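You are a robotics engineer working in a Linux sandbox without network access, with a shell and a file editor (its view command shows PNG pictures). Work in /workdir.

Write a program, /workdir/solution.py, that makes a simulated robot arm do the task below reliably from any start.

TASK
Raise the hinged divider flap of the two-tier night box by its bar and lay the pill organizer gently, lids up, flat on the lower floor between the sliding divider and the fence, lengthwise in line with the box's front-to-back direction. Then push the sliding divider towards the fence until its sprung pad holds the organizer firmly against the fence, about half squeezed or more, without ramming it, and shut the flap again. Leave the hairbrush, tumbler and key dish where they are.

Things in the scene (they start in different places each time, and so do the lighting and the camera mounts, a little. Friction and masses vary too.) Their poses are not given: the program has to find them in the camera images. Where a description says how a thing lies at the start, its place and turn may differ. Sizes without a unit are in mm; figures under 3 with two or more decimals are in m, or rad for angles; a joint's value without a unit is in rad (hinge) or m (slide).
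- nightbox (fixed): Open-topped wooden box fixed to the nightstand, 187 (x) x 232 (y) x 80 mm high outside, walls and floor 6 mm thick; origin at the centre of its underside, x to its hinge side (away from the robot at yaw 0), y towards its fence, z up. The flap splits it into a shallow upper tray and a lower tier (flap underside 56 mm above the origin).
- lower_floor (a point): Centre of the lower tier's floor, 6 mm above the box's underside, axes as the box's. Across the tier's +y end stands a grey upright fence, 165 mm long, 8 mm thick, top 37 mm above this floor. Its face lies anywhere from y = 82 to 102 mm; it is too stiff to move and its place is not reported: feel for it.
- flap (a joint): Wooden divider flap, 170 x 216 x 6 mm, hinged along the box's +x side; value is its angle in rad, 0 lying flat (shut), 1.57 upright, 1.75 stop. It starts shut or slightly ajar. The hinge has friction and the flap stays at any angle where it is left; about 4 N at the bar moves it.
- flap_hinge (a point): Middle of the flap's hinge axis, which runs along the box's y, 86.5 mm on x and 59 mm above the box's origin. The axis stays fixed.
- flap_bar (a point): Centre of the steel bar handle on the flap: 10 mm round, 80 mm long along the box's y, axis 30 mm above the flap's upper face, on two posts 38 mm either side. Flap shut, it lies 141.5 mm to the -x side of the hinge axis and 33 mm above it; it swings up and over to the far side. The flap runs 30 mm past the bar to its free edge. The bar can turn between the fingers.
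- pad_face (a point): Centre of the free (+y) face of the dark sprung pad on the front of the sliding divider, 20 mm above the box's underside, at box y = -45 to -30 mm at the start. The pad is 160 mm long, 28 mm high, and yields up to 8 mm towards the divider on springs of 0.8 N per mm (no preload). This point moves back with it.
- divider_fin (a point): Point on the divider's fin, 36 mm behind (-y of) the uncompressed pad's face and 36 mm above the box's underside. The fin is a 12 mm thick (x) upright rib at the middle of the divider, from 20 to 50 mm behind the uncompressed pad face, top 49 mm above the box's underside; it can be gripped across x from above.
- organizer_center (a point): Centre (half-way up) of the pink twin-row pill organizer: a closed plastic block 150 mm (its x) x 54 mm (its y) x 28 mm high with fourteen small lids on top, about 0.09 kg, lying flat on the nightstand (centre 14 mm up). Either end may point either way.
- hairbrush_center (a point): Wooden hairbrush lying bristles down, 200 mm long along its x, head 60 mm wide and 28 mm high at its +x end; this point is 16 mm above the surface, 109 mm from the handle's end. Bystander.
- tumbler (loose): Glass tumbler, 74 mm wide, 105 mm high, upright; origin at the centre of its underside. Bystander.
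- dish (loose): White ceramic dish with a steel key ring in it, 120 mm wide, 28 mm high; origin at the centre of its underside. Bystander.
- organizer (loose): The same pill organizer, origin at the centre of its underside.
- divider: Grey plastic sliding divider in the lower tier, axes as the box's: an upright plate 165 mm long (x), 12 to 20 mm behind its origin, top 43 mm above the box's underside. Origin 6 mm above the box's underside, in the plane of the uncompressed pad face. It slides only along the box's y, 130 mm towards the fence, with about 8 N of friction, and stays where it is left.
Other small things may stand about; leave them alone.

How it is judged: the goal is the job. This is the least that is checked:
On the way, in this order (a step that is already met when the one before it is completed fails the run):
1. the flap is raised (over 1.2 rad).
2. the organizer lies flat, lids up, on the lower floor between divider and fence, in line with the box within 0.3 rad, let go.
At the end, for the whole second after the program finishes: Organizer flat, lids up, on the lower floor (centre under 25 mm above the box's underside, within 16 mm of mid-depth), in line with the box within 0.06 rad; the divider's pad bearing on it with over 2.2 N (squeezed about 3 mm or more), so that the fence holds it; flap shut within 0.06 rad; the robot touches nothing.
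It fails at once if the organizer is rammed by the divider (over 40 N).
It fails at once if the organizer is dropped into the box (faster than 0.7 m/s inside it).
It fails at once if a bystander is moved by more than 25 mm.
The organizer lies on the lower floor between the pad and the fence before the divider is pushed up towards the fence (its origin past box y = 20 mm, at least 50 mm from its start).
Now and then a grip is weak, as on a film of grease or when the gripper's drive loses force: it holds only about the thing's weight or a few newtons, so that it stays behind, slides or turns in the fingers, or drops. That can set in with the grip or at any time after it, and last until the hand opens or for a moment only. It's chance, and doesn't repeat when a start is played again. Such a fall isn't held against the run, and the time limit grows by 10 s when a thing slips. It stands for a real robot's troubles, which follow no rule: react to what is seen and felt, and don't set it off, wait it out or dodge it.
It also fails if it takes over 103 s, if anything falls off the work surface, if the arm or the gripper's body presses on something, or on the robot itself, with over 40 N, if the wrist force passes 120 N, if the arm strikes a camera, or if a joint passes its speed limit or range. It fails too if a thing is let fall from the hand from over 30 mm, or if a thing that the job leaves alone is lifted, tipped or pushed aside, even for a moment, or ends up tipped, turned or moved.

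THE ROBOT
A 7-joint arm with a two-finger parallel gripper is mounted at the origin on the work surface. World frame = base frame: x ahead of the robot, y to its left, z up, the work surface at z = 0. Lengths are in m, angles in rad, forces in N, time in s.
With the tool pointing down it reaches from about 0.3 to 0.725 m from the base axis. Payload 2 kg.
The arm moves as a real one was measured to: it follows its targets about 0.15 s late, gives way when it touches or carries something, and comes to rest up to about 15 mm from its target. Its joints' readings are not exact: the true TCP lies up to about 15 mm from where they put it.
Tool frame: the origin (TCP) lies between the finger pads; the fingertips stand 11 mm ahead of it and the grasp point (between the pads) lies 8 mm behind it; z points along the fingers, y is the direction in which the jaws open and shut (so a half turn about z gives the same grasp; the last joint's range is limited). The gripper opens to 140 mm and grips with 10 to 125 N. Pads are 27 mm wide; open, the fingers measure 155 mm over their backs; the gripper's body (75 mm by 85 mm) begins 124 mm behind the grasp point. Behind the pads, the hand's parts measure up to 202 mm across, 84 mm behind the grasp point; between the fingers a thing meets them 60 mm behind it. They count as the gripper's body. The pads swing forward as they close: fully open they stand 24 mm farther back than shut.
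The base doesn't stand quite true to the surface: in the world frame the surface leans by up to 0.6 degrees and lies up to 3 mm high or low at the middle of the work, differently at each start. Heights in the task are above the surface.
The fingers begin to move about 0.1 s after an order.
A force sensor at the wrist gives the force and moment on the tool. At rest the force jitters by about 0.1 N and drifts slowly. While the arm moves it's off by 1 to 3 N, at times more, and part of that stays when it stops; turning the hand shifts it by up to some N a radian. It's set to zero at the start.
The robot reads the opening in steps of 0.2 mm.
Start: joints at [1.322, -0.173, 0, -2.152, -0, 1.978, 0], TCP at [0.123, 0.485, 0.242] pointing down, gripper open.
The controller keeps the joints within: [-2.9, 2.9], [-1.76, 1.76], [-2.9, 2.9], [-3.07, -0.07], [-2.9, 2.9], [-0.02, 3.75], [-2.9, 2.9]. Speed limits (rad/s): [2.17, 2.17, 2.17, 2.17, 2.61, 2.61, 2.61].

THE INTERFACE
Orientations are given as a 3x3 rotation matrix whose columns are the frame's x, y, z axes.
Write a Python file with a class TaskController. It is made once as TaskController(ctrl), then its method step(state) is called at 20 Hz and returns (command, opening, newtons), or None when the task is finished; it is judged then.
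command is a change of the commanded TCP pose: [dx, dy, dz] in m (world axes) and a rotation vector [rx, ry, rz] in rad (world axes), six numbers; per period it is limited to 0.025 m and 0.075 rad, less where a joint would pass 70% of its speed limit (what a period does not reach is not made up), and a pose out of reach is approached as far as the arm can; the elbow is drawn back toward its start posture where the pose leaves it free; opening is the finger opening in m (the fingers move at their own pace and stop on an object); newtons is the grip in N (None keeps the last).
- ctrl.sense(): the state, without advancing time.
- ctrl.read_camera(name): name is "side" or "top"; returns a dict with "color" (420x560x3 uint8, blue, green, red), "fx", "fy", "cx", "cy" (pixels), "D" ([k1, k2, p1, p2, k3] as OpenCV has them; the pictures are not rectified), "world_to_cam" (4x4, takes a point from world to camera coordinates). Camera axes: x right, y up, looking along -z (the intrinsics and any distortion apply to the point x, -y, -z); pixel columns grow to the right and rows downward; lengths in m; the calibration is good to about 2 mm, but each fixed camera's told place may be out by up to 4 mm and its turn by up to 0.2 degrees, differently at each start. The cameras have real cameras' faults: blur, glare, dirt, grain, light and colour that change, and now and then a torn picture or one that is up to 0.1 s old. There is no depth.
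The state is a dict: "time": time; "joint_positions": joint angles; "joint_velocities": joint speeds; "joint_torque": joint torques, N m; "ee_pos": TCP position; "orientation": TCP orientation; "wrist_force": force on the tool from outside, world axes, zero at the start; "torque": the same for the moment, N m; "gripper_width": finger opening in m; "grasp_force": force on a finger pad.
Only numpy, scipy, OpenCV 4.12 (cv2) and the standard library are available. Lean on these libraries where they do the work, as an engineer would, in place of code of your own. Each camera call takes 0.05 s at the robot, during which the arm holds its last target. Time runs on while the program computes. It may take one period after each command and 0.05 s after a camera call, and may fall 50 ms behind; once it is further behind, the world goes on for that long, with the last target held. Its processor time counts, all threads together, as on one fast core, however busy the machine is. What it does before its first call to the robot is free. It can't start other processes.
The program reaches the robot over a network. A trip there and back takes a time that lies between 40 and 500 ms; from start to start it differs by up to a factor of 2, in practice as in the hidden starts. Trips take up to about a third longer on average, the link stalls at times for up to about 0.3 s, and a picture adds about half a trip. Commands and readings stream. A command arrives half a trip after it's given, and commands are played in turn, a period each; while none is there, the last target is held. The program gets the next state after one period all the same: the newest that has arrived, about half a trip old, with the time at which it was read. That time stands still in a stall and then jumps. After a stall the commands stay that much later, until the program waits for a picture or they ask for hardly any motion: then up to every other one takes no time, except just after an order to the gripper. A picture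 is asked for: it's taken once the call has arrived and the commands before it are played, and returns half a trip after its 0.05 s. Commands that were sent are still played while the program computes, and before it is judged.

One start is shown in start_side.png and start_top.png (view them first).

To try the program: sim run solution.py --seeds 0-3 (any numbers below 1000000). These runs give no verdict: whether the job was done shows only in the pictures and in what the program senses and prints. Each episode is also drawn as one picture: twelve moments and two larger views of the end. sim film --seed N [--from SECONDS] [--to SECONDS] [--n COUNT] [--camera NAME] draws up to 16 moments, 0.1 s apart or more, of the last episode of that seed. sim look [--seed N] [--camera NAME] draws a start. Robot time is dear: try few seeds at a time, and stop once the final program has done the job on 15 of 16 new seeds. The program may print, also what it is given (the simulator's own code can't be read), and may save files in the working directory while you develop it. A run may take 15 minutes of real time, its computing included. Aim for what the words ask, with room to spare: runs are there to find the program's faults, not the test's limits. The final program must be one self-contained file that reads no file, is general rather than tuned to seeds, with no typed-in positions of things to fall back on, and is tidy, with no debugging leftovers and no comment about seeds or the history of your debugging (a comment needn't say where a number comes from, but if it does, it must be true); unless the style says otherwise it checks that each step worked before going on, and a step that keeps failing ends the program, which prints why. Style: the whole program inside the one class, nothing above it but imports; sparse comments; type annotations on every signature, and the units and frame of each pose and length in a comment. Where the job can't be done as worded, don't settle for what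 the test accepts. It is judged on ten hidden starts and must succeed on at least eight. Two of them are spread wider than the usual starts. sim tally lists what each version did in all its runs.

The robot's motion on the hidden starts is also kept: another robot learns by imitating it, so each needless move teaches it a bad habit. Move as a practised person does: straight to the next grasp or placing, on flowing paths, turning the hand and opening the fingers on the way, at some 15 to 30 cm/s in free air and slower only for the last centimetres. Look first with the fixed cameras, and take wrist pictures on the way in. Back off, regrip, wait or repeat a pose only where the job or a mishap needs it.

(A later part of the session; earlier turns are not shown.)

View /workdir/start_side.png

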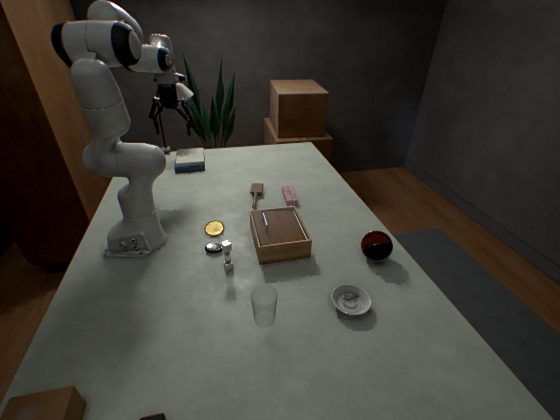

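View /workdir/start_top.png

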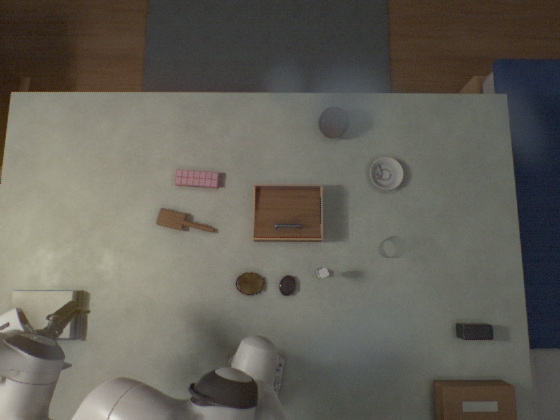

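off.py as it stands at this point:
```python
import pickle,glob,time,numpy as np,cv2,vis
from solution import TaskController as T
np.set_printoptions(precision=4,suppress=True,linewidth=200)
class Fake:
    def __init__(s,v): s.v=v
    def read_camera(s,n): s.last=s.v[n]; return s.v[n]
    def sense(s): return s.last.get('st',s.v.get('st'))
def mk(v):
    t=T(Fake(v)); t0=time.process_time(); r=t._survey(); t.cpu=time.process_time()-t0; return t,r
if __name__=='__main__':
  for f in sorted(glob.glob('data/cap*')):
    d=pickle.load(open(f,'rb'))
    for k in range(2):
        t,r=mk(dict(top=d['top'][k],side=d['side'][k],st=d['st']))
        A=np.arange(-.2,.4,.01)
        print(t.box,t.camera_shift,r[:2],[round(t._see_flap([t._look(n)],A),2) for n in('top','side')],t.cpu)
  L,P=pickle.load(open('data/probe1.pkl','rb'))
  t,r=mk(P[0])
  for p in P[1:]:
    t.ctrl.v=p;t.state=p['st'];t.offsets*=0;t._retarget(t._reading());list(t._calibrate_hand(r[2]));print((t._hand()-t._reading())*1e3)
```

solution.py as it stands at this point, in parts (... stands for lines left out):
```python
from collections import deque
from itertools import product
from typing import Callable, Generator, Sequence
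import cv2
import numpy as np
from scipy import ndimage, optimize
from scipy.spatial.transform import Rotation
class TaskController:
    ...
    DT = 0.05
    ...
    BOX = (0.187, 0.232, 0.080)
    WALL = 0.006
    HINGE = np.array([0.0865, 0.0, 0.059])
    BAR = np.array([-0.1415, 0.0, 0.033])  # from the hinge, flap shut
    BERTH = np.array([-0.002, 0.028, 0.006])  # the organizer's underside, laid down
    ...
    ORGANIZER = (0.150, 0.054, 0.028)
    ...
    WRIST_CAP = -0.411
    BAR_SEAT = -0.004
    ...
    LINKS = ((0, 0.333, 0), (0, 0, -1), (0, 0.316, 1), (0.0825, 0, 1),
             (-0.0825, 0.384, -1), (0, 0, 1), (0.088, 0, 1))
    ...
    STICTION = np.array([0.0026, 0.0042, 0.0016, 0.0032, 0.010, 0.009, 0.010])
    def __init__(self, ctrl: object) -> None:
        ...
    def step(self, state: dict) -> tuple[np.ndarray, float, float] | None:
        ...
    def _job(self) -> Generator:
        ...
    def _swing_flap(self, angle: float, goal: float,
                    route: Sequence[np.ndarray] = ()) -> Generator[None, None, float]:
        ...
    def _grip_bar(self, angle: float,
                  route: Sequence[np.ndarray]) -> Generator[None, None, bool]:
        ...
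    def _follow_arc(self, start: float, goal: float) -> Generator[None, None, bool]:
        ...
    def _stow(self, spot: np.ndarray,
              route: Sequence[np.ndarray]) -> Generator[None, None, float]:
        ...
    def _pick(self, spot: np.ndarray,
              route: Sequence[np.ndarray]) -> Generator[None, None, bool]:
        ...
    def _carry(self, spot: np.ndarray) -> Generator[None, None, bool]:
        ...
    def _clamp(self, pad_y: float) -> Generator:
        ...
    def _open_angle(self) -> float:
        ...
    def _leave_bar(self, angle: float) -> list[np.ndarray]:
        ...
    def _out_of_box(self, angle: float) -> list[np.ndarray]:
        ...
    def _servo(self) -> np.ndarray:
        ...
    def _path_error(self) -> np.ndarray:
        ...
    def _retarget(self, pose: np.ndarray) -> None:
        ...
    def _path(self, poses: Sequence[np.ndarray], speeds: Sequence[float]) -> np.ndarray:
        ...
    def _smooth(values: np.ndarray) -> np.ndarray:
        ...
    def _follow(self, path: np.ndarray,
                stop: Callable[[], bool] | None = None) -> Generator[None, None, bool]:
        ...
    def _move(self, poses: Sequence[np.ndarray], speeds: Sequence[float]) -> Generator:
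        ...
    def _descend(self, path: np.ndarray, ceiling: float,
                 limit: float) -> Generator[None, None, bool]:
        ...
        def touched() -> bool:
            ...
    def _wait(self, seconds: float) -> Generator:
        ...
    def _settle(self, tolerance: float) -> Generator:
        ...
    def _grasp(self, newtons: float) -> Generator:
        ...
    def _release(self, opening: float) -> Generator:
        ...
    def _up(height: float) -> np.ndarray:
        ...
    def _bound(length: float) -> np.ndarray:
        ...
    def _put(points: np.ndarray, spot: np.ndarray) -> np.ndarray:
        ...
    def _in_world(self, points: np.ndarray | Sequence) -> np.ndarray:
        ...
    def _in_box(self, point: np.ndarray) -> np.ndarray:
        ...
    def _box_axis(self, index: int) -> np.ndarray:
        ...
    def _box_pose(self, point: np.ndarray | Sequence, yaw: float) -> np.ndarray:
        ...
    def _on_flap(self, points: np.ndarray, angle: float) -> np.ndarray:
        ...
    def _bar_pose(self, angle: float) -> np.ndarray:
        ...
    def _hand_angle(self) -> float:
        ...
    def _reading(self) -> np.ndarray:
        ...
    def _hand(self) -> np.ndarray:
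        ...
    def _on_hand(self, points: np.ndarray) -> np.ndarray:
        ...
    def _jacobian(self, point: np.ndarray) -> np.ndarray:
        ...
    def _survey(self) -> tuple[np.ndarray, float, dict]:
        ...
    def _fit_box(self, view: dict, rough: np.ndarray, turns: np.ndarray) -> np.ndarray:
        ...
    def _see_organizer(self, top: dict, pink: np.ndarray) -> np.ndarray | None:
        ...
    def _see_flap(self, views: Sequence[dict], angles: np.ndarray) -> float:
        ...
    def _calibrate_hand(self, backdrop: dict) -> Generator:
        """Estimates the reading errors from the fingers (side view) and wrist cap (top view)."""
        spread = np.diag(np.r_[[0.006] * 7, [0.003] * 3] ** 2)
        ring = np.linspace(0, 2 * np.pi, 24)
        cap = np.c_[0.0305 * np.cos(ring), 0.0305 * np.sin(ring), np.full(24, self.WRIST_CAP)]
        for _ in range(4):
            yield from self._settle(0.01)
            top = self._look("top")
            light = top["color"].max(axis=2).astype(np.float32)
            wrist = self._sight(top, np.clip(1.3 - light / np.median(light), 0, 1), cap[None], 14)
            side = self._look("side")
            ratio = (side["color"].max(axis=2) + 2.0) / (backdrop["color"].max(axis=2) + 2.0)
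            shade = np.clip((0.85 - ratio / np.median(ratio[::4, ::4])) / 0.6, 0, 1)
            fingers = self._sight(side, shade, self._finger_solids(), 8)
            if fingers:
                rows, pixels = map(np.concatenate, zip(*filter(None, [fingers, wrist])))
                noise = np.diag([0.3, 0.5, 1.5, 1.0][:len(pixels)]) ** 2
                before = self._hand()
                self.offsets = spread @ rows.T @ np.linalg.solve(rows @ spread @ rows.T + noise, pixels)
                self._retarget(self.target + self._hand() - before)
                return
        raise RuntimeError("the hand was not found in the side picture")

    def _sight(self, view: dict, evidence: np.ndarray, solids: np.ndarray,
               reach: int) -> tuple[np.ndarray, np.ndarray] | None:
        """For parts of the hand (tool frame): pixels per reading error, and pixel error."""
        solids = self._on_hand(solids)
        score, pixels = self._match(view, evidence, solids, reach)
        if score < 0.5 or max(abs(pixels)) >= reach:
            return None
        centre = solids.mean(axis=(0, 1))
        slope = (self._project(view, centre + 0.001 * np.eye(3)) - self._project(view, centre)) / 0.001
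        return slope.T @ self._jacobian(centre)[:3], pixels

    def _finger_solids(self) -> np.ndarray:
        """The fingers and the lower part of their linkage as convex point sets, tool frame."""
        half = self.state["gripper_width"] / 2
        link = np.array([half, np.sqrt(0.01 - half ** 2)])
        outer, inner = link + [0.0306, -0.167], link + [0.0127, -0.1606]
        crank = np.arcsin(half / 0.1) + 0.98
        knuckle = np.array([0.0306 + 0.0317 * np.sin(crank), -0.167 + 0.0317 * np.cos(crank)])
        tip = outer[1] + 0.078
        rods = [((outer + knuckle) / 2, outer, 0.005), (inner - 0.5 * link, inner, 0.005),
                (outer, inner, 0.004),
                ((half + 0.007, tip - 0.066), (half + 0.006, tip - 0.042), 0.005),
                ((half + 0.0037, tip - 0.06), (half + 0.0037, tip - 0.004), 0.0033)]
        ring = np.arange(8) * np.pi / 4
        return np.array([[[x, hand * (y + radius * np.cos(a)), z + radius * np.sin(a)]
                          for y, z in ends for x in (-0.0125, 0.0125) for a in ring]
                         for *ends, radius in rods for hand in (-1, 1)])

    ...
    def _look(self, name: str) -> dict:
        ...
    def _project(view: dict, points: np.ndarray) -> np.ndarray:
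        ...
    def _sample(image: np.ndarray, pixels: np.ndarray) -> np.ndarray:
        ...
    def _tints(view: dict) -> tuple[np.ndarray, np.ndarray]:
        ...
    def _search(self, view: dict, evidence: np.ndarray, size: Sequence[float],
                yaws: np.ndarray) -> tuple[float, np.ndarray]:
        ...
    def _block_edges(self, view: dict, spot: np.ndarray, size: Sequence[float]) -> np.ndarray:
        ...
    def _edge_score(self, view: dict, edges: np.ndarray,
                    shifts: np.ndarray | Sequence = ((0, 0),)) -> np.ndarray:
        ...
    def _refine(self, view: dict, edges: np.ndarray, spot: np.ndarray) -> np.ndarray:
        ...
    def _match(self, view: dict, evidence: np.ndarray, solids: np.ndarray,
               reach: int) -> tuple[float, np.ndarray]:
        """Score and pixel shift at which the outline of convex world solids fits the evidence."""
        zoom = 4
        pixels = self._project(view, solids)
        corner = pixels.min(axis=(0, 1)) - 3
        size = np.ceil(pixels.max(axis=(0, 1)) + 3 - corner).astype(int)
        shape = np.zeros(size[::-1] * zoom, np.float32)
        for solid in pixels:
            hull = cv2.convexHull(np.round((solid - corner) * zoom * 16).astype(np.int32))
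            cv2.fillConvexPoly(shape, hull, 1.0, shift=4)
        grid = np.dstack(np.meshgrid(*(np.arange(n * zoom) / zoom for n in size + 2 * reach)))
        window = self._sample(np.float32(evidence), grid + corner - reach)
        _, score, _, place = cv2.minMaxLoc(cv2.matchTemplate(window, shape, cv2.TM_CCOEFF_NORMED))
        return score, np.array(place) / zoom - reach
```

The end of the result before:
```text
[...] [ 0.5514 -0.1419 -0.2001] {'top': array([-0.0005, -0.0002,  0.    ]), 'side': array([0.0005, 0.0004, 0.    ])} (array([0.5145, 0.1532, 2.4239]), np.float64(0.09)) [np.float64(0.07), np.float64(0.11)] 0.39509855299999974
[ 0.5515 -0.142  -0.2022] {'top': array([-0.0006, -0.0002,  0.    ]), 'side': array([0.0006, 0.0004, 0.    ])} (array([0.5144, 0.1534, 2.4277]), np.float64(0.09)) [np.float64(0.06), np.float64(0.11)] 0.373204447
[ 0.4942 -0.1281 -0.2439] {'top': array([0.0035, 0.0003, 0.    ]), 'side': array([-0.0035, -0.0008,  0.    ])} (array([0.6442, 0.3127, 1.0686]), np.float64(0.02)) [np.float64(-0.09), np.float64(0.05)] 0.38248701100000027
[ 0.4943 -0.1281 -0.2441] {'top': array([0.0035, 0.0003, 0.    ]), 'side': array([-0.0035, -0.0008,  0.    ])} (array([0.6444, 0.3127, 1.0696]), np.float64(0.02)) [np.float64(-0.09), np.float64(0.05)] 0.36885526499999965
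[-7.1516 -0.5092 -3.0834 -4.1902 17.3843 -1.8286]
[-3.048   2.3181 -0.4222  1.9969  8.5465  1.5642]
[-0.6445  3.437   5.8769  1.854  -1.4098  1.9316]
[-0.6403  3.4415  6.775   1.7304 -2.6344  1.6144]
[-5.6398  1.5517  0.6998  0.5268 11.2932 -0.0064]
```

```bash
cd /workdir; cat > o2.py <<'E'
from off import *
L,P=pickle.load(open('data/probe1.pkl','rb'))
t,r=mk(P[0]);out=[]
for p in [P[1],P[2],P[3],P[5]]:
    t.ctrl.v=p;t.state=p['st'];t.offsets*=0;t._retarget(t._reading());list(t._calibrate_hand(r[2]))
    v=t._look('side');S=t._project(v,t._on_hand(t._finger_solids()));c=S.mean((0,1)).astype(int)-[22,30];k=11
    im=cv2.resize(v['color'][c[1]:c[1]+60,c[0]:c[0]+44],None,fx=k,fy=k,interpolation=cv2.INTER_CUBIC)
    im=(255*(im/255)**.6).astype(np.uint8)
    m=np.zeros(im.shape[:2],np.uint8)
    for s in S: cv2.fillConvexPoly(m,cv2.convexHull(((s-c+.5)*k).astype(np.int32)),1)
    cv2.drawContours(im,cv2.findContours(m,cv2.RETR_LIST,1)[0],-1,(0,255,0));out.append(im)
cv2.imwrite('pics/z.png',np.hstack(out))
E
python3 o2.py
```

View /workdir/pics/z.png

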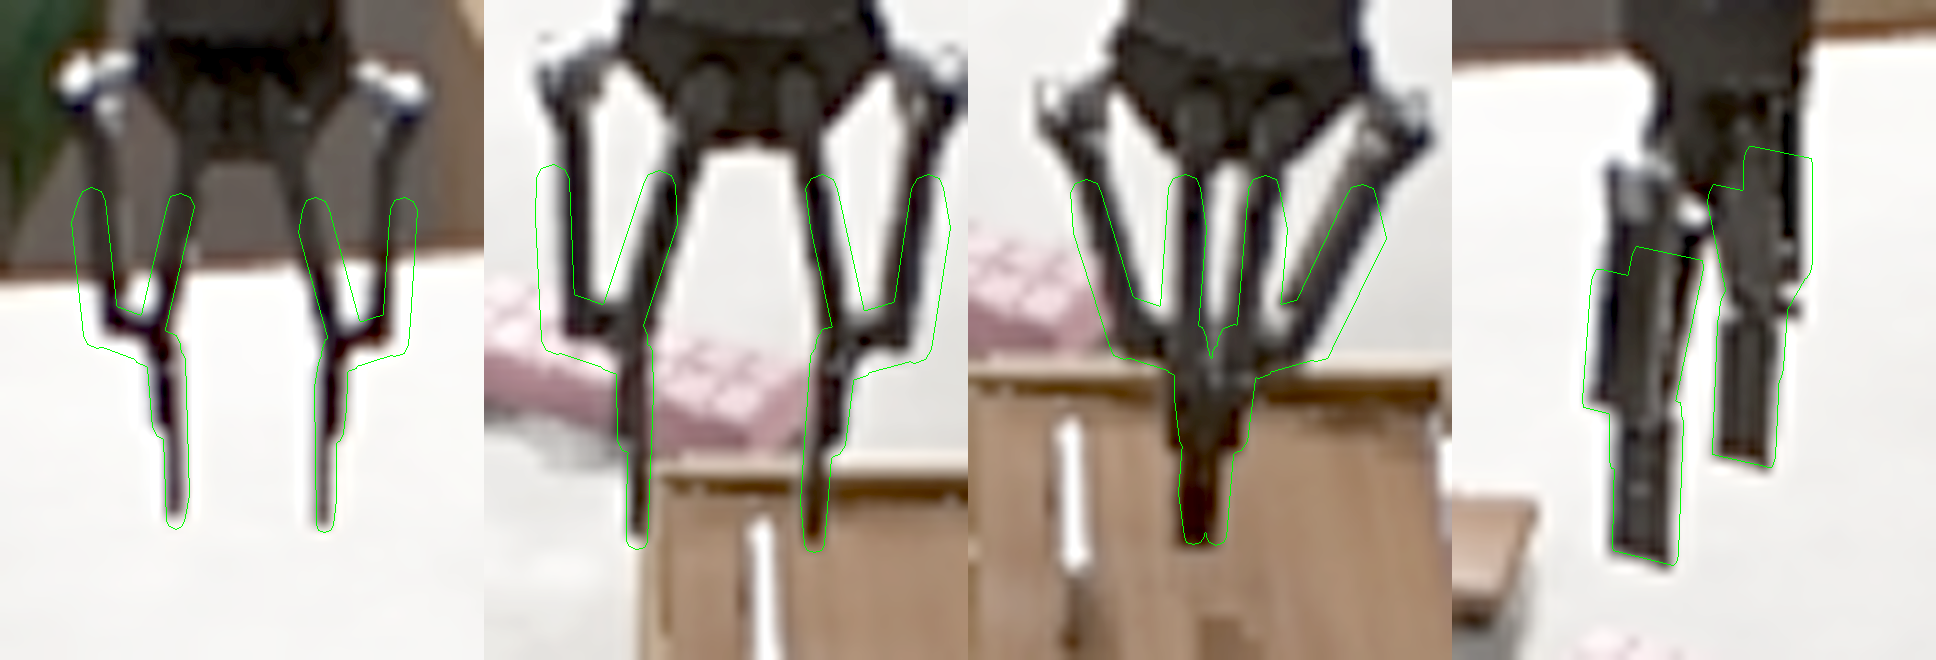

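```bash
cd /workdir; python3 - <<'E'
s=open('solution.py').read()
s=s.replace("""               reach: int) -> tuple[float, np.ndarray]:
        \"\"\"Score and pixel shift at which the outline of convex world solids fits the evidence.\"\"\"""","""               reach: int, crop: int = 0) -> tuple[float, np.ndarray]:
        \"\"\"Score and pixel shift at which the outline of convex world solids, less its top
        `crop` rows, fits the evidence.\"\"\"""")
s=s.replace("corner = pixels.min(axis=(0, 1)) - 3","corner = pixels.min(axis=(0, 1)) - [3, 3 - crop]")
s=s.replace("reach: int) -> tuple[np.ndarray, np.ndarray] | None:","reach: int, crop: int = 0) -> tuple[np.ndarray, np.ndarray] | None:")
s=s.replace("self._match(view, evidence, solids, reach)","self._match(view, evidence, solids, reach, crop)")
s=s.replace("self._finger_solids(), 8)","self._finger_solids(), 8, 9)")
open('solution.py','w').write(s)
E
cat > o3.py <<'E'
from off import *
from scipy import optimize
L,P=pickle.load(open('data/probe1.pkl','rb'))
t,r=mk(P[0]);bg=r[2]
def sol(half,p):
    p=p/1e3
    link = np.array([half, np.sqrt(0.01 - half ** 2)])
    outer, inner = link + p[0:2], link + p[2:4]
    tip=link[1]-.089
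    rods=[((p[4]+.6*half,outer[1]-.045),outer,p[5]),(inner-.5*link,inner,p[5]),(outer,inner,p[6]),((half+p[7],inner[1]),(half+p[7],tip-p[8]),p[9]),((half+p[10],tip-.06),(half+p[10],tip-.003),p[11])]
    ring = np.arange(8) * np.pi / 4
    return np.array([[[x, h * (y + ra * np.cos(a)), z + ra * np.sin(a)] for y, z in ends for x in (-0.0125, 0.0125) for a in ring] for *ends, ra in rods for h in (-1, 1)])
D=[]
for p in P[1:]:
    t.ctrl.v=p;v=t._look('side');ra=(v['color'].max(2)+2.)/(bg['color'].max(2)+2.);D.append((p['st'],v,np.clip((.85-ra/np.median(ra))/.6,0,1)))
def f(p,pr=0):
    o=[]
    for st,v,e in D:
        t.state=st;o.append(t._match(v,e,t._on_hand(sol(max(0,st['gripper_width'])/2,p)),4,9))
    if pr:print(o)
    return -sum(a for a,b in o)
p=np.array([27,-170,12.7,-163,43,4,3,6,42,4.5,3.7,2.8]);f(p,1);b=f(p)
for h in (2,1,1,.5):
  for i in range(12):
    for s in(h,-h):
        while True:
            q=p.copy();q[i]+=s;c=f(q)
            if c<b:p,b=q,c
            else:break
print(p);f(p,1)
E
python3 o3.py
```

```text
[(0.8240441679954529, array([-1.75,  0.75])), (0.8033577799797058, array([-1.  , -0.25])), (0.8664369583129883, array([-1.  , -1.25])), (0.8210568428039551, array([-0.75, -1.5 ])), (0.8359249830245972, array([-1.5,  0. ]))]
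[  24.5 -165.     8.2 -162.5   38.     5.     2.     7.    43.     4.5    3.7    2.8]
[(0.9102843403816223, array([-1.5 ,  0.25])), (0.9282942414283752, array([-0.75, -1.  ])), (0.9215689301490784, array([-0.75, -1.  ])), (0.883003830909729, array([-0.75, -1.  ])), (0.8649974465370178, array([-1.5 , -0.25]))]
```

```bash
cd /workdir; python3 - <<'E'
s=open('solution.py').read()
a=s.index("        outer, inner = link + [0.0306"); b=s.index("        ring = np.arange(8)")
s=s[:a]+"""        outer, inner = link + [0.0245, -0.165], link + [0.008, -0.1625]
        tip = link[1] - 0.089
        rods = [((0.038 + 0.6 * half, outer[1] - 0.045), outer, 0.005),
                (inner - 0.5 * link, inner, 0.005),
                (outer, inner, 0.002),
                ((half + 0.007, inner[1]), (half + 0.007, tip - 0.043), 0.0045),
                ((half + 0.0037, tip - 0.06), (half + 0.0037, tip - 0.003), 0.0028)]
"""+s[b:]
open('solution.py','w').write(s)
E
cat > hook.py <<'E'

import pickle, time as _t
_B=TaskController
class TaskController(_B):
    def __init__(s,c):
        super().__init__(c); s.L=[]; s.P=[]; np.set_printoptions(precision=4,suppress=True,linewidth=200)
    def tag(s):
        g=s.plan;o=[]
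        while g is not None and g.gi_frame: o.append(g.gi_code.co_name.strip('_')); g=g.gi_yieldfrom
        return '/'.join(o[1:])
    def _look(s,n):
        v=super()._look(n); s.P.append(dict(v,name=n,st=s.state,k=len(s.L),offsets=s.offsets.copy(),target=s.target.copy())); return v
    def fault(s,r): return r
    def step(s,st):
        t0=_t.process_time()
        try: r=super().step(st)
        except Exception:
            import traceback; print(traceback.format_exc()); r=None
        s.L.append(dict(st,target=s.target.copy(),hand=s._hand(),trim=s.trim.copy(),tag=s.tag(),op=s.opening,cpu=_t.process_time()-t0))
        if r is None:
            s._look('top'); s._look('side')
        if r is None or len(s.L)%100==0:
            pickle.dump((s.L,s.P,s.box,s.camera_shift),open('data/run_%d.pkl'%int(abs(s.P[0]['world_to_cam'][0,3])*1e7),'wb'))
        return r and s.fault(r)
def _wrap(n):
    f=getattr(_B,n)
    def g(s,*a,**k):
        r=f(s,*a,**k); print('%.1f'%s.state['time'],n,r); return r
    setattr(TaskController,n,g)
for _n in dir(_B):
    if _n.startswith('_see') or _n in('_match','_fit_box'): _wrap(_n)
E
cat > go.sh <<'E'
#!/bin/bash
# usage: go.sh seed... ; FAULT=file adds an injected fault
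cat solution.py hook.py $FAULT > dev.py
for s in "$@"; do sim run dev.py --seeds $s; mv data/run_*.pkl data/s$s$SUF.pkl; done
E
cat > show.py <<'E'
import sys
from off import *
L,P,box,sh=pickle.load(open(f'data/s{sys.argv[1]}.pkl','rb'));t=T(None);t.box=box
n=int(sys.argv[2]);pat=sys.argv[3] if len(sys.argv)>3 else ''
f=lambda a,p=0:' '.join(f'{x:.{p}f}' for x in a)
import re
for i,l in enumerate(L):
    if re.search(pat,l['tag']) and (i%n==0 or l['tag']!=L[i-1]['tag']):
        print('%.2f'%l['time'],'/'.join(l['tag'].split('/')[-3:]),'T',f(t._in_box(l['target'][:3])*1e3),'| H',f(t._in_box(l['hand'][:3])*1e3,1),'| r',f((l['hand']-l['target'])[3:]*1e3),'| F',f(t._put(l['wrist_force'],[0,0,-box[2]]),1),'| w %.1f %.0f'%(l['gripper_width']*1e3,l['grasp_force']))
E
chmod +x go.sh; ./go.sh 2; python3 show.py 2 6; ls pics/film*
```

```text
seed 2: ran (41.51 s, 0.28 s of it while the program computed)
  peaks (forces smoothed over 0.04 s; joint_speed as a share of its limit): {'wrist_N': 32.45, 'joint_speed': 0.6}
  printed:
    0.4 _fit_box [ 0.5509 -0.142  -0.2033]
    0.4 _fit_box [ 0.5518 -0.1415 -0.1954]
    0.4 _see_organizer [0.5145 0.1532 2.4239]
    0.4 _see_flap 0.09
    4.2 _match (0.8669338226318359, array([-0.75, -1.  ]))
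    4.4 _match (0.9243428707122803, array([-0.75, -1.25]))
    34.0 _see_flap 0.64
    Done: organizer clamped, flap shut.
seed 2 drawn, picture: /workdir/pics/film_5_2.png
1 run
0.00 move/follow T -544 529 240 | H -544.3 528.9 240.4 | r -0 0 -0 | F 0.0 0.0 0.0 | w 140.0 0
0.98 move/follow T -514 496 236 | H -544.1 528.9 240.4 | r -0 0 -3 | F -0.5 0.0 0.2 | w 115.6 0
1.28 move/follow T -454 432 227 | H -510.0 506.3 234.2 | r -17 0 -17 | F -0.5 -0.7 -0.4 | w 40.6 0
1.57 move/follow T -394 368 218 | H -449.3 439.4 228.7 | r -23 8 -21 | F -0.8 0.6 0.1 | w 36.0 0
1.88 move/follow T -334 303 209 | H -392.2 363.6 220.4 | r -12 11 -15 | F 0.0 -0.9 1.2 | w 36.0 0
2.17 move/follow T -274 239 200 | H -338.0 295.4 210.0 | r -1 13 -8 | F -0.7 0.4 0.2 | w 36.0 0
2.48 move/follow T -214 175 191 | H -281.1 228.0 199.8 | r 7 12 -4 | F -0.7 -0.9 -0.5 | w 36.0 0
2.78 move/follow T -158 114 180 | H -221.4 173.3 192.3 | r 39 -22 -0 | F -0.5 0.8 -2.1 | w 36.0 0
3.08 move/follow T -109 61 164 | H -162.4 117.9 183.2 | r 27 -36 2 | F 0.1 -0.2 -0.2 | w 36.0 0
3.38 move/follow T -62 12 149 | H -113.6 65.0 166.2 | r 2 -24 4 | F -0.5 -0.7 1.2 | w 36.0 0
3.68 calibrate_hand/settle T -51 -0 146 | H -68.4 20.1 150.6 | r 10 -6 -1 | F 0.5 -2.4 1.0 | w 36.0 0
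3.98 calibrate_hand/settle T -51 -0 146 | H -48.5 4.8 140.1 | r -13 12 2 | F 0.5 0.3 -0.4 | w 36.0 0
4.03 grip_bar/descend/follow T -54 3 148 | H -50.0 5.9 142.7 | r -15 12 -0 | F 1.1 0.1 -0.7 | w 36.0 0
4.69 grip_bar/descend/follow T -52 1 135 | H -49.9 6.6 142.7 | r -13 15 3 | F 0.5 0.2 0.7 | w 36.0 0
4.99 grip_bar/descend/follow T -51 -0 114 | H -56.9 -0.5 136.6 | r -2 27 -3 | F -0.7 -1.0 -1.6 | w 36.0 0
5.28 grip_bar/descend/follow T -51 -0 101 | H -58.7 0.0 122.5 | r 4 24 -4 | F 0.0 0.0 0.2 | w 36.0 0
5.42 swing_flap/grip_bar/settle T -51 -0 101 | H -57.9 0.2 111.6 | r 3 21 -3 | F -0.4 0.5 -0.1 | w 36.0 0
5.59 swing_flap/grip_bar/settle T -51 -0 101 | H -55.6 0.2 102.3 | r 2 15 -2 | F -0.7 0.5 -0.3 | w 36.0 0
5.69 swing_flap/grip_bar/grasp T -51 -0 101 | H -54.1 0.1 100.0 | r 1 11 -1 | F 0.4 0.0 -0.5 | w 36.0 0
5.88 swing_flap/grip_bar/grasp T -51 -0 101 | H -51.3 -0.2 100.0 | r -0 3 -1 | F 0.4 -0.7 0.2 | w 36.0 0
6.18 swing_flap/follow_arc T -51 -0 101 | H -49.2 -0.3 100.0 | r -0 -3 5 | F -0.5 0.4 0.5 | w 8.1 32
6.49 swing_flap/follow_arc T -44 -0 119 | H -49.3 -0.3 99.7 | r 2 -3 7 | F -0.2 -0.9 1.3 | w 8.1 32
6.79 swing_flap/follow_arc T -22 0 151 | H -48.2 -0.2 101.8 | r 4 -7 6 | F -4.2 -1.9 -4.8 | w 8.1 32
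7.08 swing_flap/follow_arc T 7 0 177 | H -35.1 -1.0 133.4 | r 5 -12 10 | F -4.2 -3.3 -3.9 | w 8.1 31
7.37 swing_flap/follow_arc T 42 0 193 | H -14.2 -1.8 162.4 | r 2 -17 12 | F -5.3 -4.0 -3.4 | w 8.1 30
7.68 swing_flap/follow_arc T 81 0 200 | H 15.1 -2.9 187.1 | r -6 -7 14 | F -7.0 -4.0 1.2 | w 8.1 30
7.98 swing_flap/follow_arc T 119 0 197 | H 50.7 -3.7 203.9 | r -9 -7 10 | F -8.3 -3.4 8.3 | w 8.1 30
8.28 swing_flap/follow_arc T 135 0 194 | H 95.1 -4.2 209.8 | r -15 -22 8 | F -5.3 -3.8 10.7 | w 8.1 30
8.59 swing_flap/release T 141 0 194 | H 133.0 -4.5 202.0 | r -19 -34 9 | F -0.5 -3.3 7.6 | w 8.1 31
8.88 swing_flap/release T 141 0 194 | H 139.6 -4.5 199.7 | r -13 -27 10 | F -2.1 -3.8 6.9 | w 8.1 31
8.94 stow/pick/follow T 141 -0 194 | H 140.4 -3.3 198.5 | r -10 -27 10 | F -0.5 -0.9 0.5 | w 17.9 0
9.19 stow/pick/follow T 141 -0 215 | H 142.2 4.3 190.2 | r 1 -21 18 | F 0.4 -0.0 -0.7 | w 24.0 0
9.49 stow/pick/follow T 136 6 266 | H 146.8 3.4 201.3 | r 4 -32 60 | F 0.4 -0.3 -2.1 | w 24.0 0
9.78 stow/pick/follow T 100 52 274 | H 147.1 1.5 256.2 | r 7 -32 371 | F 0.5 -2.3 0.8 | w 24.0 0
9.89 pick/descend/follow T 86 70 274 | H 142.9 8.8 273.4 | r 13 -27 453 | F 0.6 -1.6 1.4 | w 24.0 0
10.08 pick/descend/follow T 59 105 274 | H 130.3 37.7 278.5 | r 18 -11 534 | F 0.6 -1.5 0.6 | w 24.0 0
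10.39 pick/descend/follow T 18 156 264 | H 79.4 95.8 277.1 | r 6 35 526 | F -0.9 -0.2 0.4 | w 71.4 0
10.68 pick/descend/follow T -22 201 220 | H 35.3 140.1 272.2 | r -2 38 528 | F 0.7 0.7 -0.6 | w 78.0 0
10.99 pick/descend/follow T -62 245 173 | H -12.5 189.5 231.4 | r 3 30 492 | F 0.2 -0.6 0.3 | w 78.0 0
11.29 pick/descend/follow T -93 280 126 | H -54.7 231.7 179.3 | r 0 18 406 | F -1.6 -0.0 0.2 | w 78.0 0
11.59 pick/descend/follow T -95 282 81 | H -92.7 269.7 134.8 | r -7 1 81 | F -0.3 1.1 -0.7 | w 78.0 0
11.88 pick/descend/follow T -95 282 45 | H -104.3 274.0 96.1 | r -9 -10 -43 | F -0.3 -0.9 0.5 | w 78.0 0
12.18 pick/descend/follow T -95 282 26 | H -99.4 272.4 51.4 | r -11 -12 -45 | F -0.2 0.1 -1.2 | w 78.0 0
12.49 pick/descend/follow T -95 282 14 | H -96.9 273.5 25.6 | r -10 -12 -41 | F -0.3 -1.1 -0.3 | w 78.0 0
12.62 stow/pick/settle T -95 282 14 | H -96.3 274.3 19.6 | r -9 -12 -41 | F -0.9 -1.1 0.5 | w 78.0 0
12.78 stow/pick/settle T -95 282 14 | H -95.0 275.5 12.3 | r -8 -10 -41 | F -0.4 0.4 -0.1 | w 78.0 0
13.08 stow/pick/settle T -95 282 14 | H -92.0 277.3 11.9 | r -7 -12 -32 | F -3.3 -3.7 4.5 | w 78.0 2
13.39 stow/pick/settle T -95 282 14 | H -89.4 280.0 11.9 | r -6 -14 -17 | F -4.2 -4.1 6.6 | w 78.0 4
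13.64 stow/pick/grasp T -95 282 14 | H -88.2 282.7 12.0 | r -5 -16 -3 | F -0.1 -0.2 0.1 | w 78.0 0
13.69 stow/pick/grasp T -95 282 14 | H -88.1 283.1 12.0 | r -5 -16 -1 | F -0.2 -0.1 -0.1 | w 78.0 0
13.99 stow/pick/grasp T -95 282 14 | H -88.0 284.7 13.3 | r -2 -16 8 | F -1.8 -2.4 8.2 | w 68.4 4
14.13 carry/move/follow T -95 282 14 | H -87.9 285.6 15.5 | r 1 -14 9 | F -0.5 -0.0 -0.2 | w 52.6 41
14.57 carry/move/follow T -95 282 21 | H -87.9 285.6 15.5 | r 2 -14 9 | F -0.0 -1.3 5.3 | w 52.6 43
14.88 carry/move/follow T -95 282 72 | H -90.4 285.0 17.5 | r 3 -2 4 | F -1.1 -0.4 -2.5 | w 52.6 42
15.18 carry/move/follow T -92 274 124 | H -89.4 286.8 68.3 | r 8 8 -19 | F -1.1 1.4 -1.0 | w 52.6 42
15.48 carry/move/follow T -72 213 128 | H -92.9 275.4 125.3 | r 3 5 -128 | F -2.3 0.6 1.4 | w 52.6 42
15.78 carry/move/follow T -49 143 126 | H -75.4 204.7 127.8 | r -2 22 -167 | F -0.9 -0.1 0.4 | w 52.6 42
16.08 carry/move/follow T -25 74 123 | H -57.1 134.8 125.5 | r -1 24 -160 | F -1.1 0.5 -0.1 | w 52.6 42
16.38 carry/move/follow T -10 29 121 | H -34.6 67.7 119.9 | r -4 7 -94 | F -0.2 -1.6 0.2 | w 52.6 42
16.53 stow/settle T -10 28 121 | H -22.9 38.3 119.6 | r -2 0 -29 | F -0.3 -2.7 -0.7 | w 52.6 42
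16.68 stow/settle T -10 28 121 | H -15.6 24.6 118.7 | r 2 -4 9 | F -0.5 -2.1 -1.2 | w 52.6 42
16.98 stow/settle T -10 28 121 | H -10.8 30.6 119.1 | r 3 -8 33 | F -0.1 -0.3 -1.0 | w 52.6 42
17.28 stow/settle T -10 28 121 | H -9.4 32.0 120.1 | r 3 -10 35 | F -0.5 -0.5 -0.8 | w 52.6 42
17.53 stow/descend/follow T -10 28 121 | H -7.1 30.0 120.8 | r 4 -13 31 | F -0.3 -0.2 -1.0 | w 52.6 42
17.88 stow/descend/follow T -10 28 121 | H -6.9 29.8 120.7 | r 4 -13 30 | F -0.5 -0.5 -0.9 | w 52.6 42
18.18 stow/descend/follow T -5 28 112 | H -6.6 29.9 120.6 | r 5 -13 26 | F -0.2 -0.5 -0.5 | w 52.6 42
18.48 stow/descend/follow T -2 28 89 | H -6.2 30.4 114.0 | r 6 -3 14 | F -0.1 0.1 -0.4 | w 52.6 42
18.77 stow/descend/follow T -2 28 59 | H -10.3 30.4 88.6 | r 10 29 4 | F 0.9 2.2 8.1 | w 52.6 42
18.82 stow/wait T -2 28 86 | H -9.6 30.7 85.5 | r 9 30 2 | F 0.5 0.4 8.8 | w 52.6 43
18.97 stow/release T -2 28 86 | H -8.3 30.4 79.3 | r 9 29 -1 | F -0.6 0.8 10.3 | w 52.6 43
18.97 stow/release T -2 28 86 | H -8.3 30.4 79.3 | r 9 29 -1 | F -0.6 0.8 10.3 | w 52.6 43
19.38 clamp/follow T -2 28 86 | H -1.5 28.9 80.7 | r 6 14 -7 | F -0.2 -0.5 -0.2 | w 60.5 0
19.68 clamp/follow T -2 15 88 | H -1.0 29.2 82.0 | r 7 12 -188 | F -0.5 -0.7 -0.3 | w 68.0 0
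19.98 clamp/follow T -1 -12 93 | H 0.9 26.8 86.2 | r 3 5 -545 | F -0.5 -0.3 -0.3 | w 68.0 0
20.18 clamp/descend/follow T -1 -31 97 | H 3.8 9.2 93.9 | r -8 -6 -628 | F -0.1 0.9 0.2 | w 68.0 0
20.28 clamp/descend/follow T -1 -40 99 | H 4.9 -2.6 98.0 | r -12 -12 -636 | F 0.0 -0.7 -0.4 | w 68.0 0
20.57 clamp/descend/follow T -0 -67 105 | H 4.6 -28.6 102.3 | r -13 -19 -649 | F -0.9 -0.4 -1.8 | w 62.1 0
20.88 clamp/descend/follow T -0 -86 98 | H 1.9 -53.7 103.5 | r -12 -21 -539 | F -0.4 -1.1 0.2 | w 34.0 0
21.18 clamp/descend/follow T 0 -87 68 | H -3.3 -77.7 106.4 | r -7 -13 -181 | F -1.0 -0.7 0.9 | w 34.0 0
21.48 clamp/descend/follow T 0 -87 49 | H -13.8 -79.6 81.1 | r 11 25 -23 | F -0.4 -0.2 -0.1 | w 34.0 0
21.78 clamp/settle T 0 -87 64 | H -13.5 -77.2 64.0 | r 17 36 -11 | F -5.7 0.3 16.0 | w 34.0 8
22.08 clamp/settle T 0 -87 64 | H -13.5 -77.3 63.4 | r 17 36 -9 | F -9.1 1.7 29.6 | w 34.0 15
22.38 clamp/settle T 0 -87 64 | H -12.9 -77.6 64.3 | r 16 34 -5 | F -6.7 1.8 9.8 | w 34.0 5
22.67 clamp/settle T 0 -87 64 | H -12.8 -77.7 64.3 | r 16 34 -1 | F -8.3 2.8 9.2 | w 34.0 4
22.78 clamp/grasp T 0 -87 64 | H -12.7 -77.8 64.4 | r 16 34 1 | F -9.2 3.0 9.4 | w 34.0 4
22.98 clamp/grasp T 0 -87 64 | H 3.6 -83.3 62.1 | r -3 -10 1 | F -0.1 -0.6 -0.2 | w 34.0 0
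23.28 clamp/grasp T 0 -87 64 | H 2.6 -85.5 58.1 | r -4 -10 4 | F -1.9 1.5 -4.8 | w 8.9 42
23.33 clamp T 0 -87 64 | H 2.8 -85.5 58.0 | r -5 -10 5 | F -5.5 2.4 4.1 | w 8.9 42
23.58 clamp T -0 -77 64 | H 2.9 -85.5 58.0 | r -5 -11 6 | F -5.4 1.8 4.1 | w 8.9 42
23.88 clamp T -0 -56 64 | H 3.0 -85.3 58.2 | r -5 -11 7 | F -5.5 -1.3 0.4 | w 8.9 42
24.18 clamp T -0 -35 64 | H 3.5 -83.4 58.4 | r -22 -4 23 | F -6.2 -8.4 -0.2 | w 8.9 42
24.48 clamp T -0 -14 64 | H 3.9 -63.7 58.6 | r -31 0 28 | F -5.6 -8.4 -0.8 | w 8.9 42
24.78 clamp T -0 -3 64 | H 4.2 -43.1 58.8 | r -32 1 28 | F -4.8 -8.3 -1.9 | w 8.9 42
25.06 clamp T -0 3 64 | H 4.5 -25.4 58.9 | r -32 2 28 | F -5.0 -8.0 -2.4 | w 8.9 42
25.38 clamp T -0 9 64 | H 4.6 -19.1 58.9 | r -32 2 27 | F -4.7 -9.1 -2.1 | w 8.9 42
25.68 clamp T -0 15 64 | H 4.6 -16.2 59.0 | r -36 3 27 | F -4.3 -11.0 -1.8 | w 8.9 42
25.98 clamp T -0 21 64 | H 4.7 -13.4 59.1 | r -41 3 28 | F -4.0 -13.2 -2.1 | w 8.9 42
26.27 clamp/wait T -0 26 64 | H 4.8 -10.8 59.1 | r -46 4 28 | F -4.5 -15.9 -2.5 | w 8.9 42
26.58 clamp/release T -0 8 64 | H 4.9 -10.5 59.2 | r -54 6 29 | F -4.4 -19.2 -2.6 | w 8.9 42
26.88 clamp/release T -0 8 64 | H 4.9 -10.4 59.2 | r -57 6 29 | F -4.5 -19.5 -2.1 | w 8.9 42
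27.03 grip_bar/descend/follow T -0 8 64 | H 7.8 -7.1 60.0 | r -48 -4 17 | F -0.2 -0.2 -0.1 | w 27.0 0
27.18 grip_bar/descend/follow T -0 8 72 | H 11.3 -0.8 62.9 | r -41 -17 14 | F 0.2 0.4 0.1 | w 27.9 0
27.48 grip_bar/descend/follow T 1 8 129 | H 11.7 0.4 63.8 | r -38 -19 10 | F 0.0 -0.4 -0.5 | w 27.9 0
27.78 grip_bar/descend/follow T 8 5 194 | H 16.5 3.3 91.9 | r -28 -36 -0 | F 0.7 -1.0 -1.4 | w 27.9 0
28.08 grip_bar/descend/follow T 18 1 257 | H 14.5 4.8 166.6 | r -16 -34 -7 | F -0.8 -0.4 0.9 | w 27.9 0
28.36 grip_bar/descend/follow T 64 0 275 | H 17.3 3.3 224.2 | r -5 -24 -9 | F 0.3 -0.6 1.0 | w 27.9 0
28.67 grip_bar/descend/follow T 123 0 267 | H 25.6 0.8 281.1 | r 4 -16 -7 | F -0.3 -0.4 1.8 | w 27.9 0
28.98 grip_bar/descend/follow T 132 -0 249 | H 82.7 3.7 273.6 | r 12 -7 2 | F 1.2 1.1 -0.1 | w 27.9 0
29.28 grip_bar/descend/follow T 132 -0 228 | H 132.2 4.0 252.9 | r 19 10 5 | F 0.7 -0.2 0.1 | w 27.9 0
29.58 grip_bar/descend/follow T 132 -0 207 | H 134.6 4.5 238.1 | r 24 25 6 | F 2.5 -0.3 2.7 | w 27.9 1
29.88 grip_bar/descend/follow T 132 -0 194 | H 134.1 4.7 220.2 | r 24 27 6 | F 0.5 -1.0 0.4 | w 27.9 0
30.03 swing_flap/grip_bar/settle T 132 -0 194 | H 135.9 4.5 212.8 | r 22 19 6 | F 0.7 -0.4 15.3 | w 27.9 7
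30.18 swing_flap/grip_bar/settle T 132 -0 194 | H 136.7 4.5 212.8 | r 17 5 6 | F 0.9 1.3 15.6 | w 27.9 6
30.48 swing_flap/grip_bar/settle T 132 -0 194 | H 137.1 4.5 213.4 | r 8 -20 7 | F 1.8 1.5 17.7 | w 27.9 7
30.63 swing_flap/grip_bar/settle T 132 -0 194 | H 137.2 4.5 213.6 | r 5 -27 8 | F 2.1 2.0 18.1 | w 27.9 7
31.03 swing_flap/grip_bar/grasp T 132 -0 194 | H 137.2 4.3 213.6 | r 0 -34 9 | F 3.7 3.2 20.9 | w 27.9 9
31.07 swing_flap/grip_bar/grasp T 132 -0 194 | H 137.1 4.3 213.6 | r 0 -34 8 | F 4.0 3.3 21.0 | w 27.9 9
31.38 swing_flap/grip_bar/grasp T 132 -0 194 | H 140.3 3.7 212.7 | r -3 -43 6 | F 9.9 4.8 16.6 | w 7.9 8
31.48 swing_flap/follow_arc T 132 0 194 | H 141.9 3.8 212.3 | r -5 -47 6 | F 6.1 4.4 19.3 | w 5.0 33
31.68 swing_flap/follow_arc T 122 -0 196 | H 141.9 3.8 212.1 | r -5 -47 6 | F 6.6 4.8 21.8 | w 5.0 34
31.98 swing_flap/follow_arc T 86 -0 200 | H 141.7 3.7 212.2 | r -5 -47 6 | F 8.7 6.0 20.5 | w 5.0 34
32.28 swing_flap/follow_arc T 47 0 195 | H 127.4 3.8 217.0 | r -9 -60 5 | F 11.6 7.1 22.8 | w 5.0 32
32.43 swing_flap/release T 35 0 191 | H 102.6 3.8 222.4 | r -8 -48 5 | F 6.8 7.4 26.7 | w 3.4 30
32.58 swing_flap/release T 35 0 191 | H 71.9 4.0 222.8 | r -3 -24 3 | F -0.7 7.5 32.4 | w 1.6 26
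32.78 swing_flap/move/follow T 35 -0 191 | H 23.2 3.2 201.8 | r 10 35 -1 | F -3.6 4.3 9.1 | w 22.4 5
32.88 swing_flap/move/follow T 35 -0 193 | H 8.7 3.0 189.3 | r 17 66 -3 | F -14.2 7.8 13.7 | w 24.0 10
33.18 swing_flap/move/follow T 35 -0 227 | H 5.8 3.1 187.1 | r 18 71 -3 | F -9.8 7.1 8.7 | w 24.0 6
33.48 swing_flap/move/follow T 35 -0 266 | H 23.6 -10.1 205.6 | r -14 30 -4 | F 0.8 -1.4 0.7 | w 24.0 0
33.73 grip_bar/descend/follow T 35 -0 271 | H 35.0 -10.7 264.3 | r -31 -19 -3 | F 0.5 -0.7 0.1 | w 24.0 0
34.02 grip_bar/descend/follow T 34 -0 270 | H 34.5 -10.6 264.2 | r -30 -17 -3 | F 0.1 -0.3 -0.3 | w 24.0 0
34.32 grip_bar/descend/follow T 13 -0 235 | H 33.5 -10.2 262.4 | r -29 -12 -2 | F 0.5 0.1 0.8 | w 36.0 0
34.62 grip_bar/descend/follow T -7 -0 194 | H 13.6 -9.0 227.4 | r -16 36 -0 | F 0.1 -0.3 -0.3 | w 36.0 0
34.92 grip_bar/descend/follow T -7 -0 173 | H -5.6 -7.5 187.1 | r -12 45 2 | F -0.7 0.1 -0.3 | w 36.0 0
35.23 grip_bar/descend/follow T -7 -0 166 | H -12.6 -6.7 165.2 | r -14 34 3 | F 0.3 -0.2 1.5 | w 36.0 1
35.27 swing_flap/grip_bar/settle T -7 -0 166 | H -12.6 -6.5 163.5 | r -14 32 3 | F 0.3 -0.7 1.7 | w 36.0 1
35.52 swing_flap/grip_bar/settle T -7 -0 166 | H -10.4 -4.6 159.1 | r -10 19 -1 | F -0.6 0.2 0.0 | w 36.0 0
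35.83 swing_flap/grip_bar/settle T -7 -0 166 | H -7.0 -1.7 160.3 | r -2 6 -8 | F 0.6 -0.1 0.3 | w 36.0 0
36.08 swing_flap/grip_bar/grasp T -7 -0 166 | H -5.7 -0.4 163.5 | r 0 -1 -11 | F -0.2 0.0 -0.2 | w 36.0 0
36.12 swing_flap/grip_bar/grasp T -7 -0 166 | H -5.5 -0.2 164.1 | r 1 -2 -11 | F -0.4 0.3 -0.1 | w 36.0 0
36.42 swing_flap/grip_bar/grasp T -7 -0 166 | H -7.7 0.6 166.3 | r 2 1 -10 | F -12.0 -1.5 8.0 | w 14.0 6
36.51 swing_flap/follow_arc T -7 0 166 | H -10.3 0.6 166.6 | r 3 2 -5 | F -0.7 -1.3 -2.0 | w 8.1 32
36.73 swing_flap/follow_arc T -13 0 160 | H -10.3 0.6 166.6 | r 2 2 0 | F -1.1 -1.4 0.4 | w 8.1 32
37.01 swing_flap/follow_arc T -36 -0 133 | H -10.5 0.6 166.5 | r 2 0 2 | F 0.4 -0.8 1.9 | w 8.1 32
37.33 swing_flap/follow_arc T -51 0 101 | H -26.3 1.4 148.0 | r -1 -11 6 | F 0.9 0.2 5.1 | w 8.1 33
37.59 swing_flap/follow_arc T -56 -0 86 | H -43.0 2.4 118.3 | r -2 -18 8 | F 2.5 0.2 3.3 | w 8.1 33
37.92 swing_flap/follow_arc T -57 -0 79 | H -51.0 3.3 94.8 | r -3 -25 9 | F 1.6 1.4 2.5 | w 8.1 32
38.23 swing_flap/release T -58 0 73 | H -51.3 3.3 93.6 | r -3 -27 9 | F -0.1 1.2 8.4 | w 8.1 33
38.52 swing_flap/release T -58 0 73 | H -51.5 3.3 93.4 | r -3 -27 9 | F -1.3 1.1 16.3 | w 8.1 34
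38.67 move/follow T -58 0 73 | H -55.1 3.3 89.6 | r -1 -20 9 | F 0.4 0.3 0.4 | w 21.8 0
38.82 move/follow T -58 0 79 | H -58.1 3.0 78.5 | r -1 -16 8 | F 1.2 0.3 -0.1 | w 24.0 1
39.12 move/follow T -58 0 122 | H -58.0 2.9 77.5 | r -1 -16 8 | F -0.7 0.4 3.2 | w 24.0 2
39.42 wait T -58 0 133 | H -50.4 1.2 92.5 | r -4 -29 5 | F 0.9 0.4 -1.6 | w 24.0 0
39.60  T -58 0 133 | H -48.0 0.4 123.2 | r -4 -30 4 | F -0.6 -0.5 0.8 | w 24.0 0
pics/film_4_2.png
pics/film_5_2.png
```

View /workdir/pics/film_5_2.png

```bash
cd /workdir; cat > pics.py <<'E'
import sys
from off import *
L,P,box,sh=pickle.load(open(f'data/s{sys.argv[1]}.pkl','rb'))
idx=[int(a) for a in sys.argv[2:]] or range(4,len(P))
im=[cv2.putText(vis.draw(P[i],[],[*box[:2],.1],55,4),f"{i} t={P[i]['st']['time']:.1f}",(5,20),0,.6,(0,0,255),2) for i in idx]
n=min(4,len(im));im+=[im[0]*0]*(-len(im)%n)
cv2.imwrite('pics/z.png',np.vstack([np.hstack(im[i:i+n]) for i in range(0,len(im),n)]))
E
python3 pics.py 2
```

View /workdir/pics/z.png

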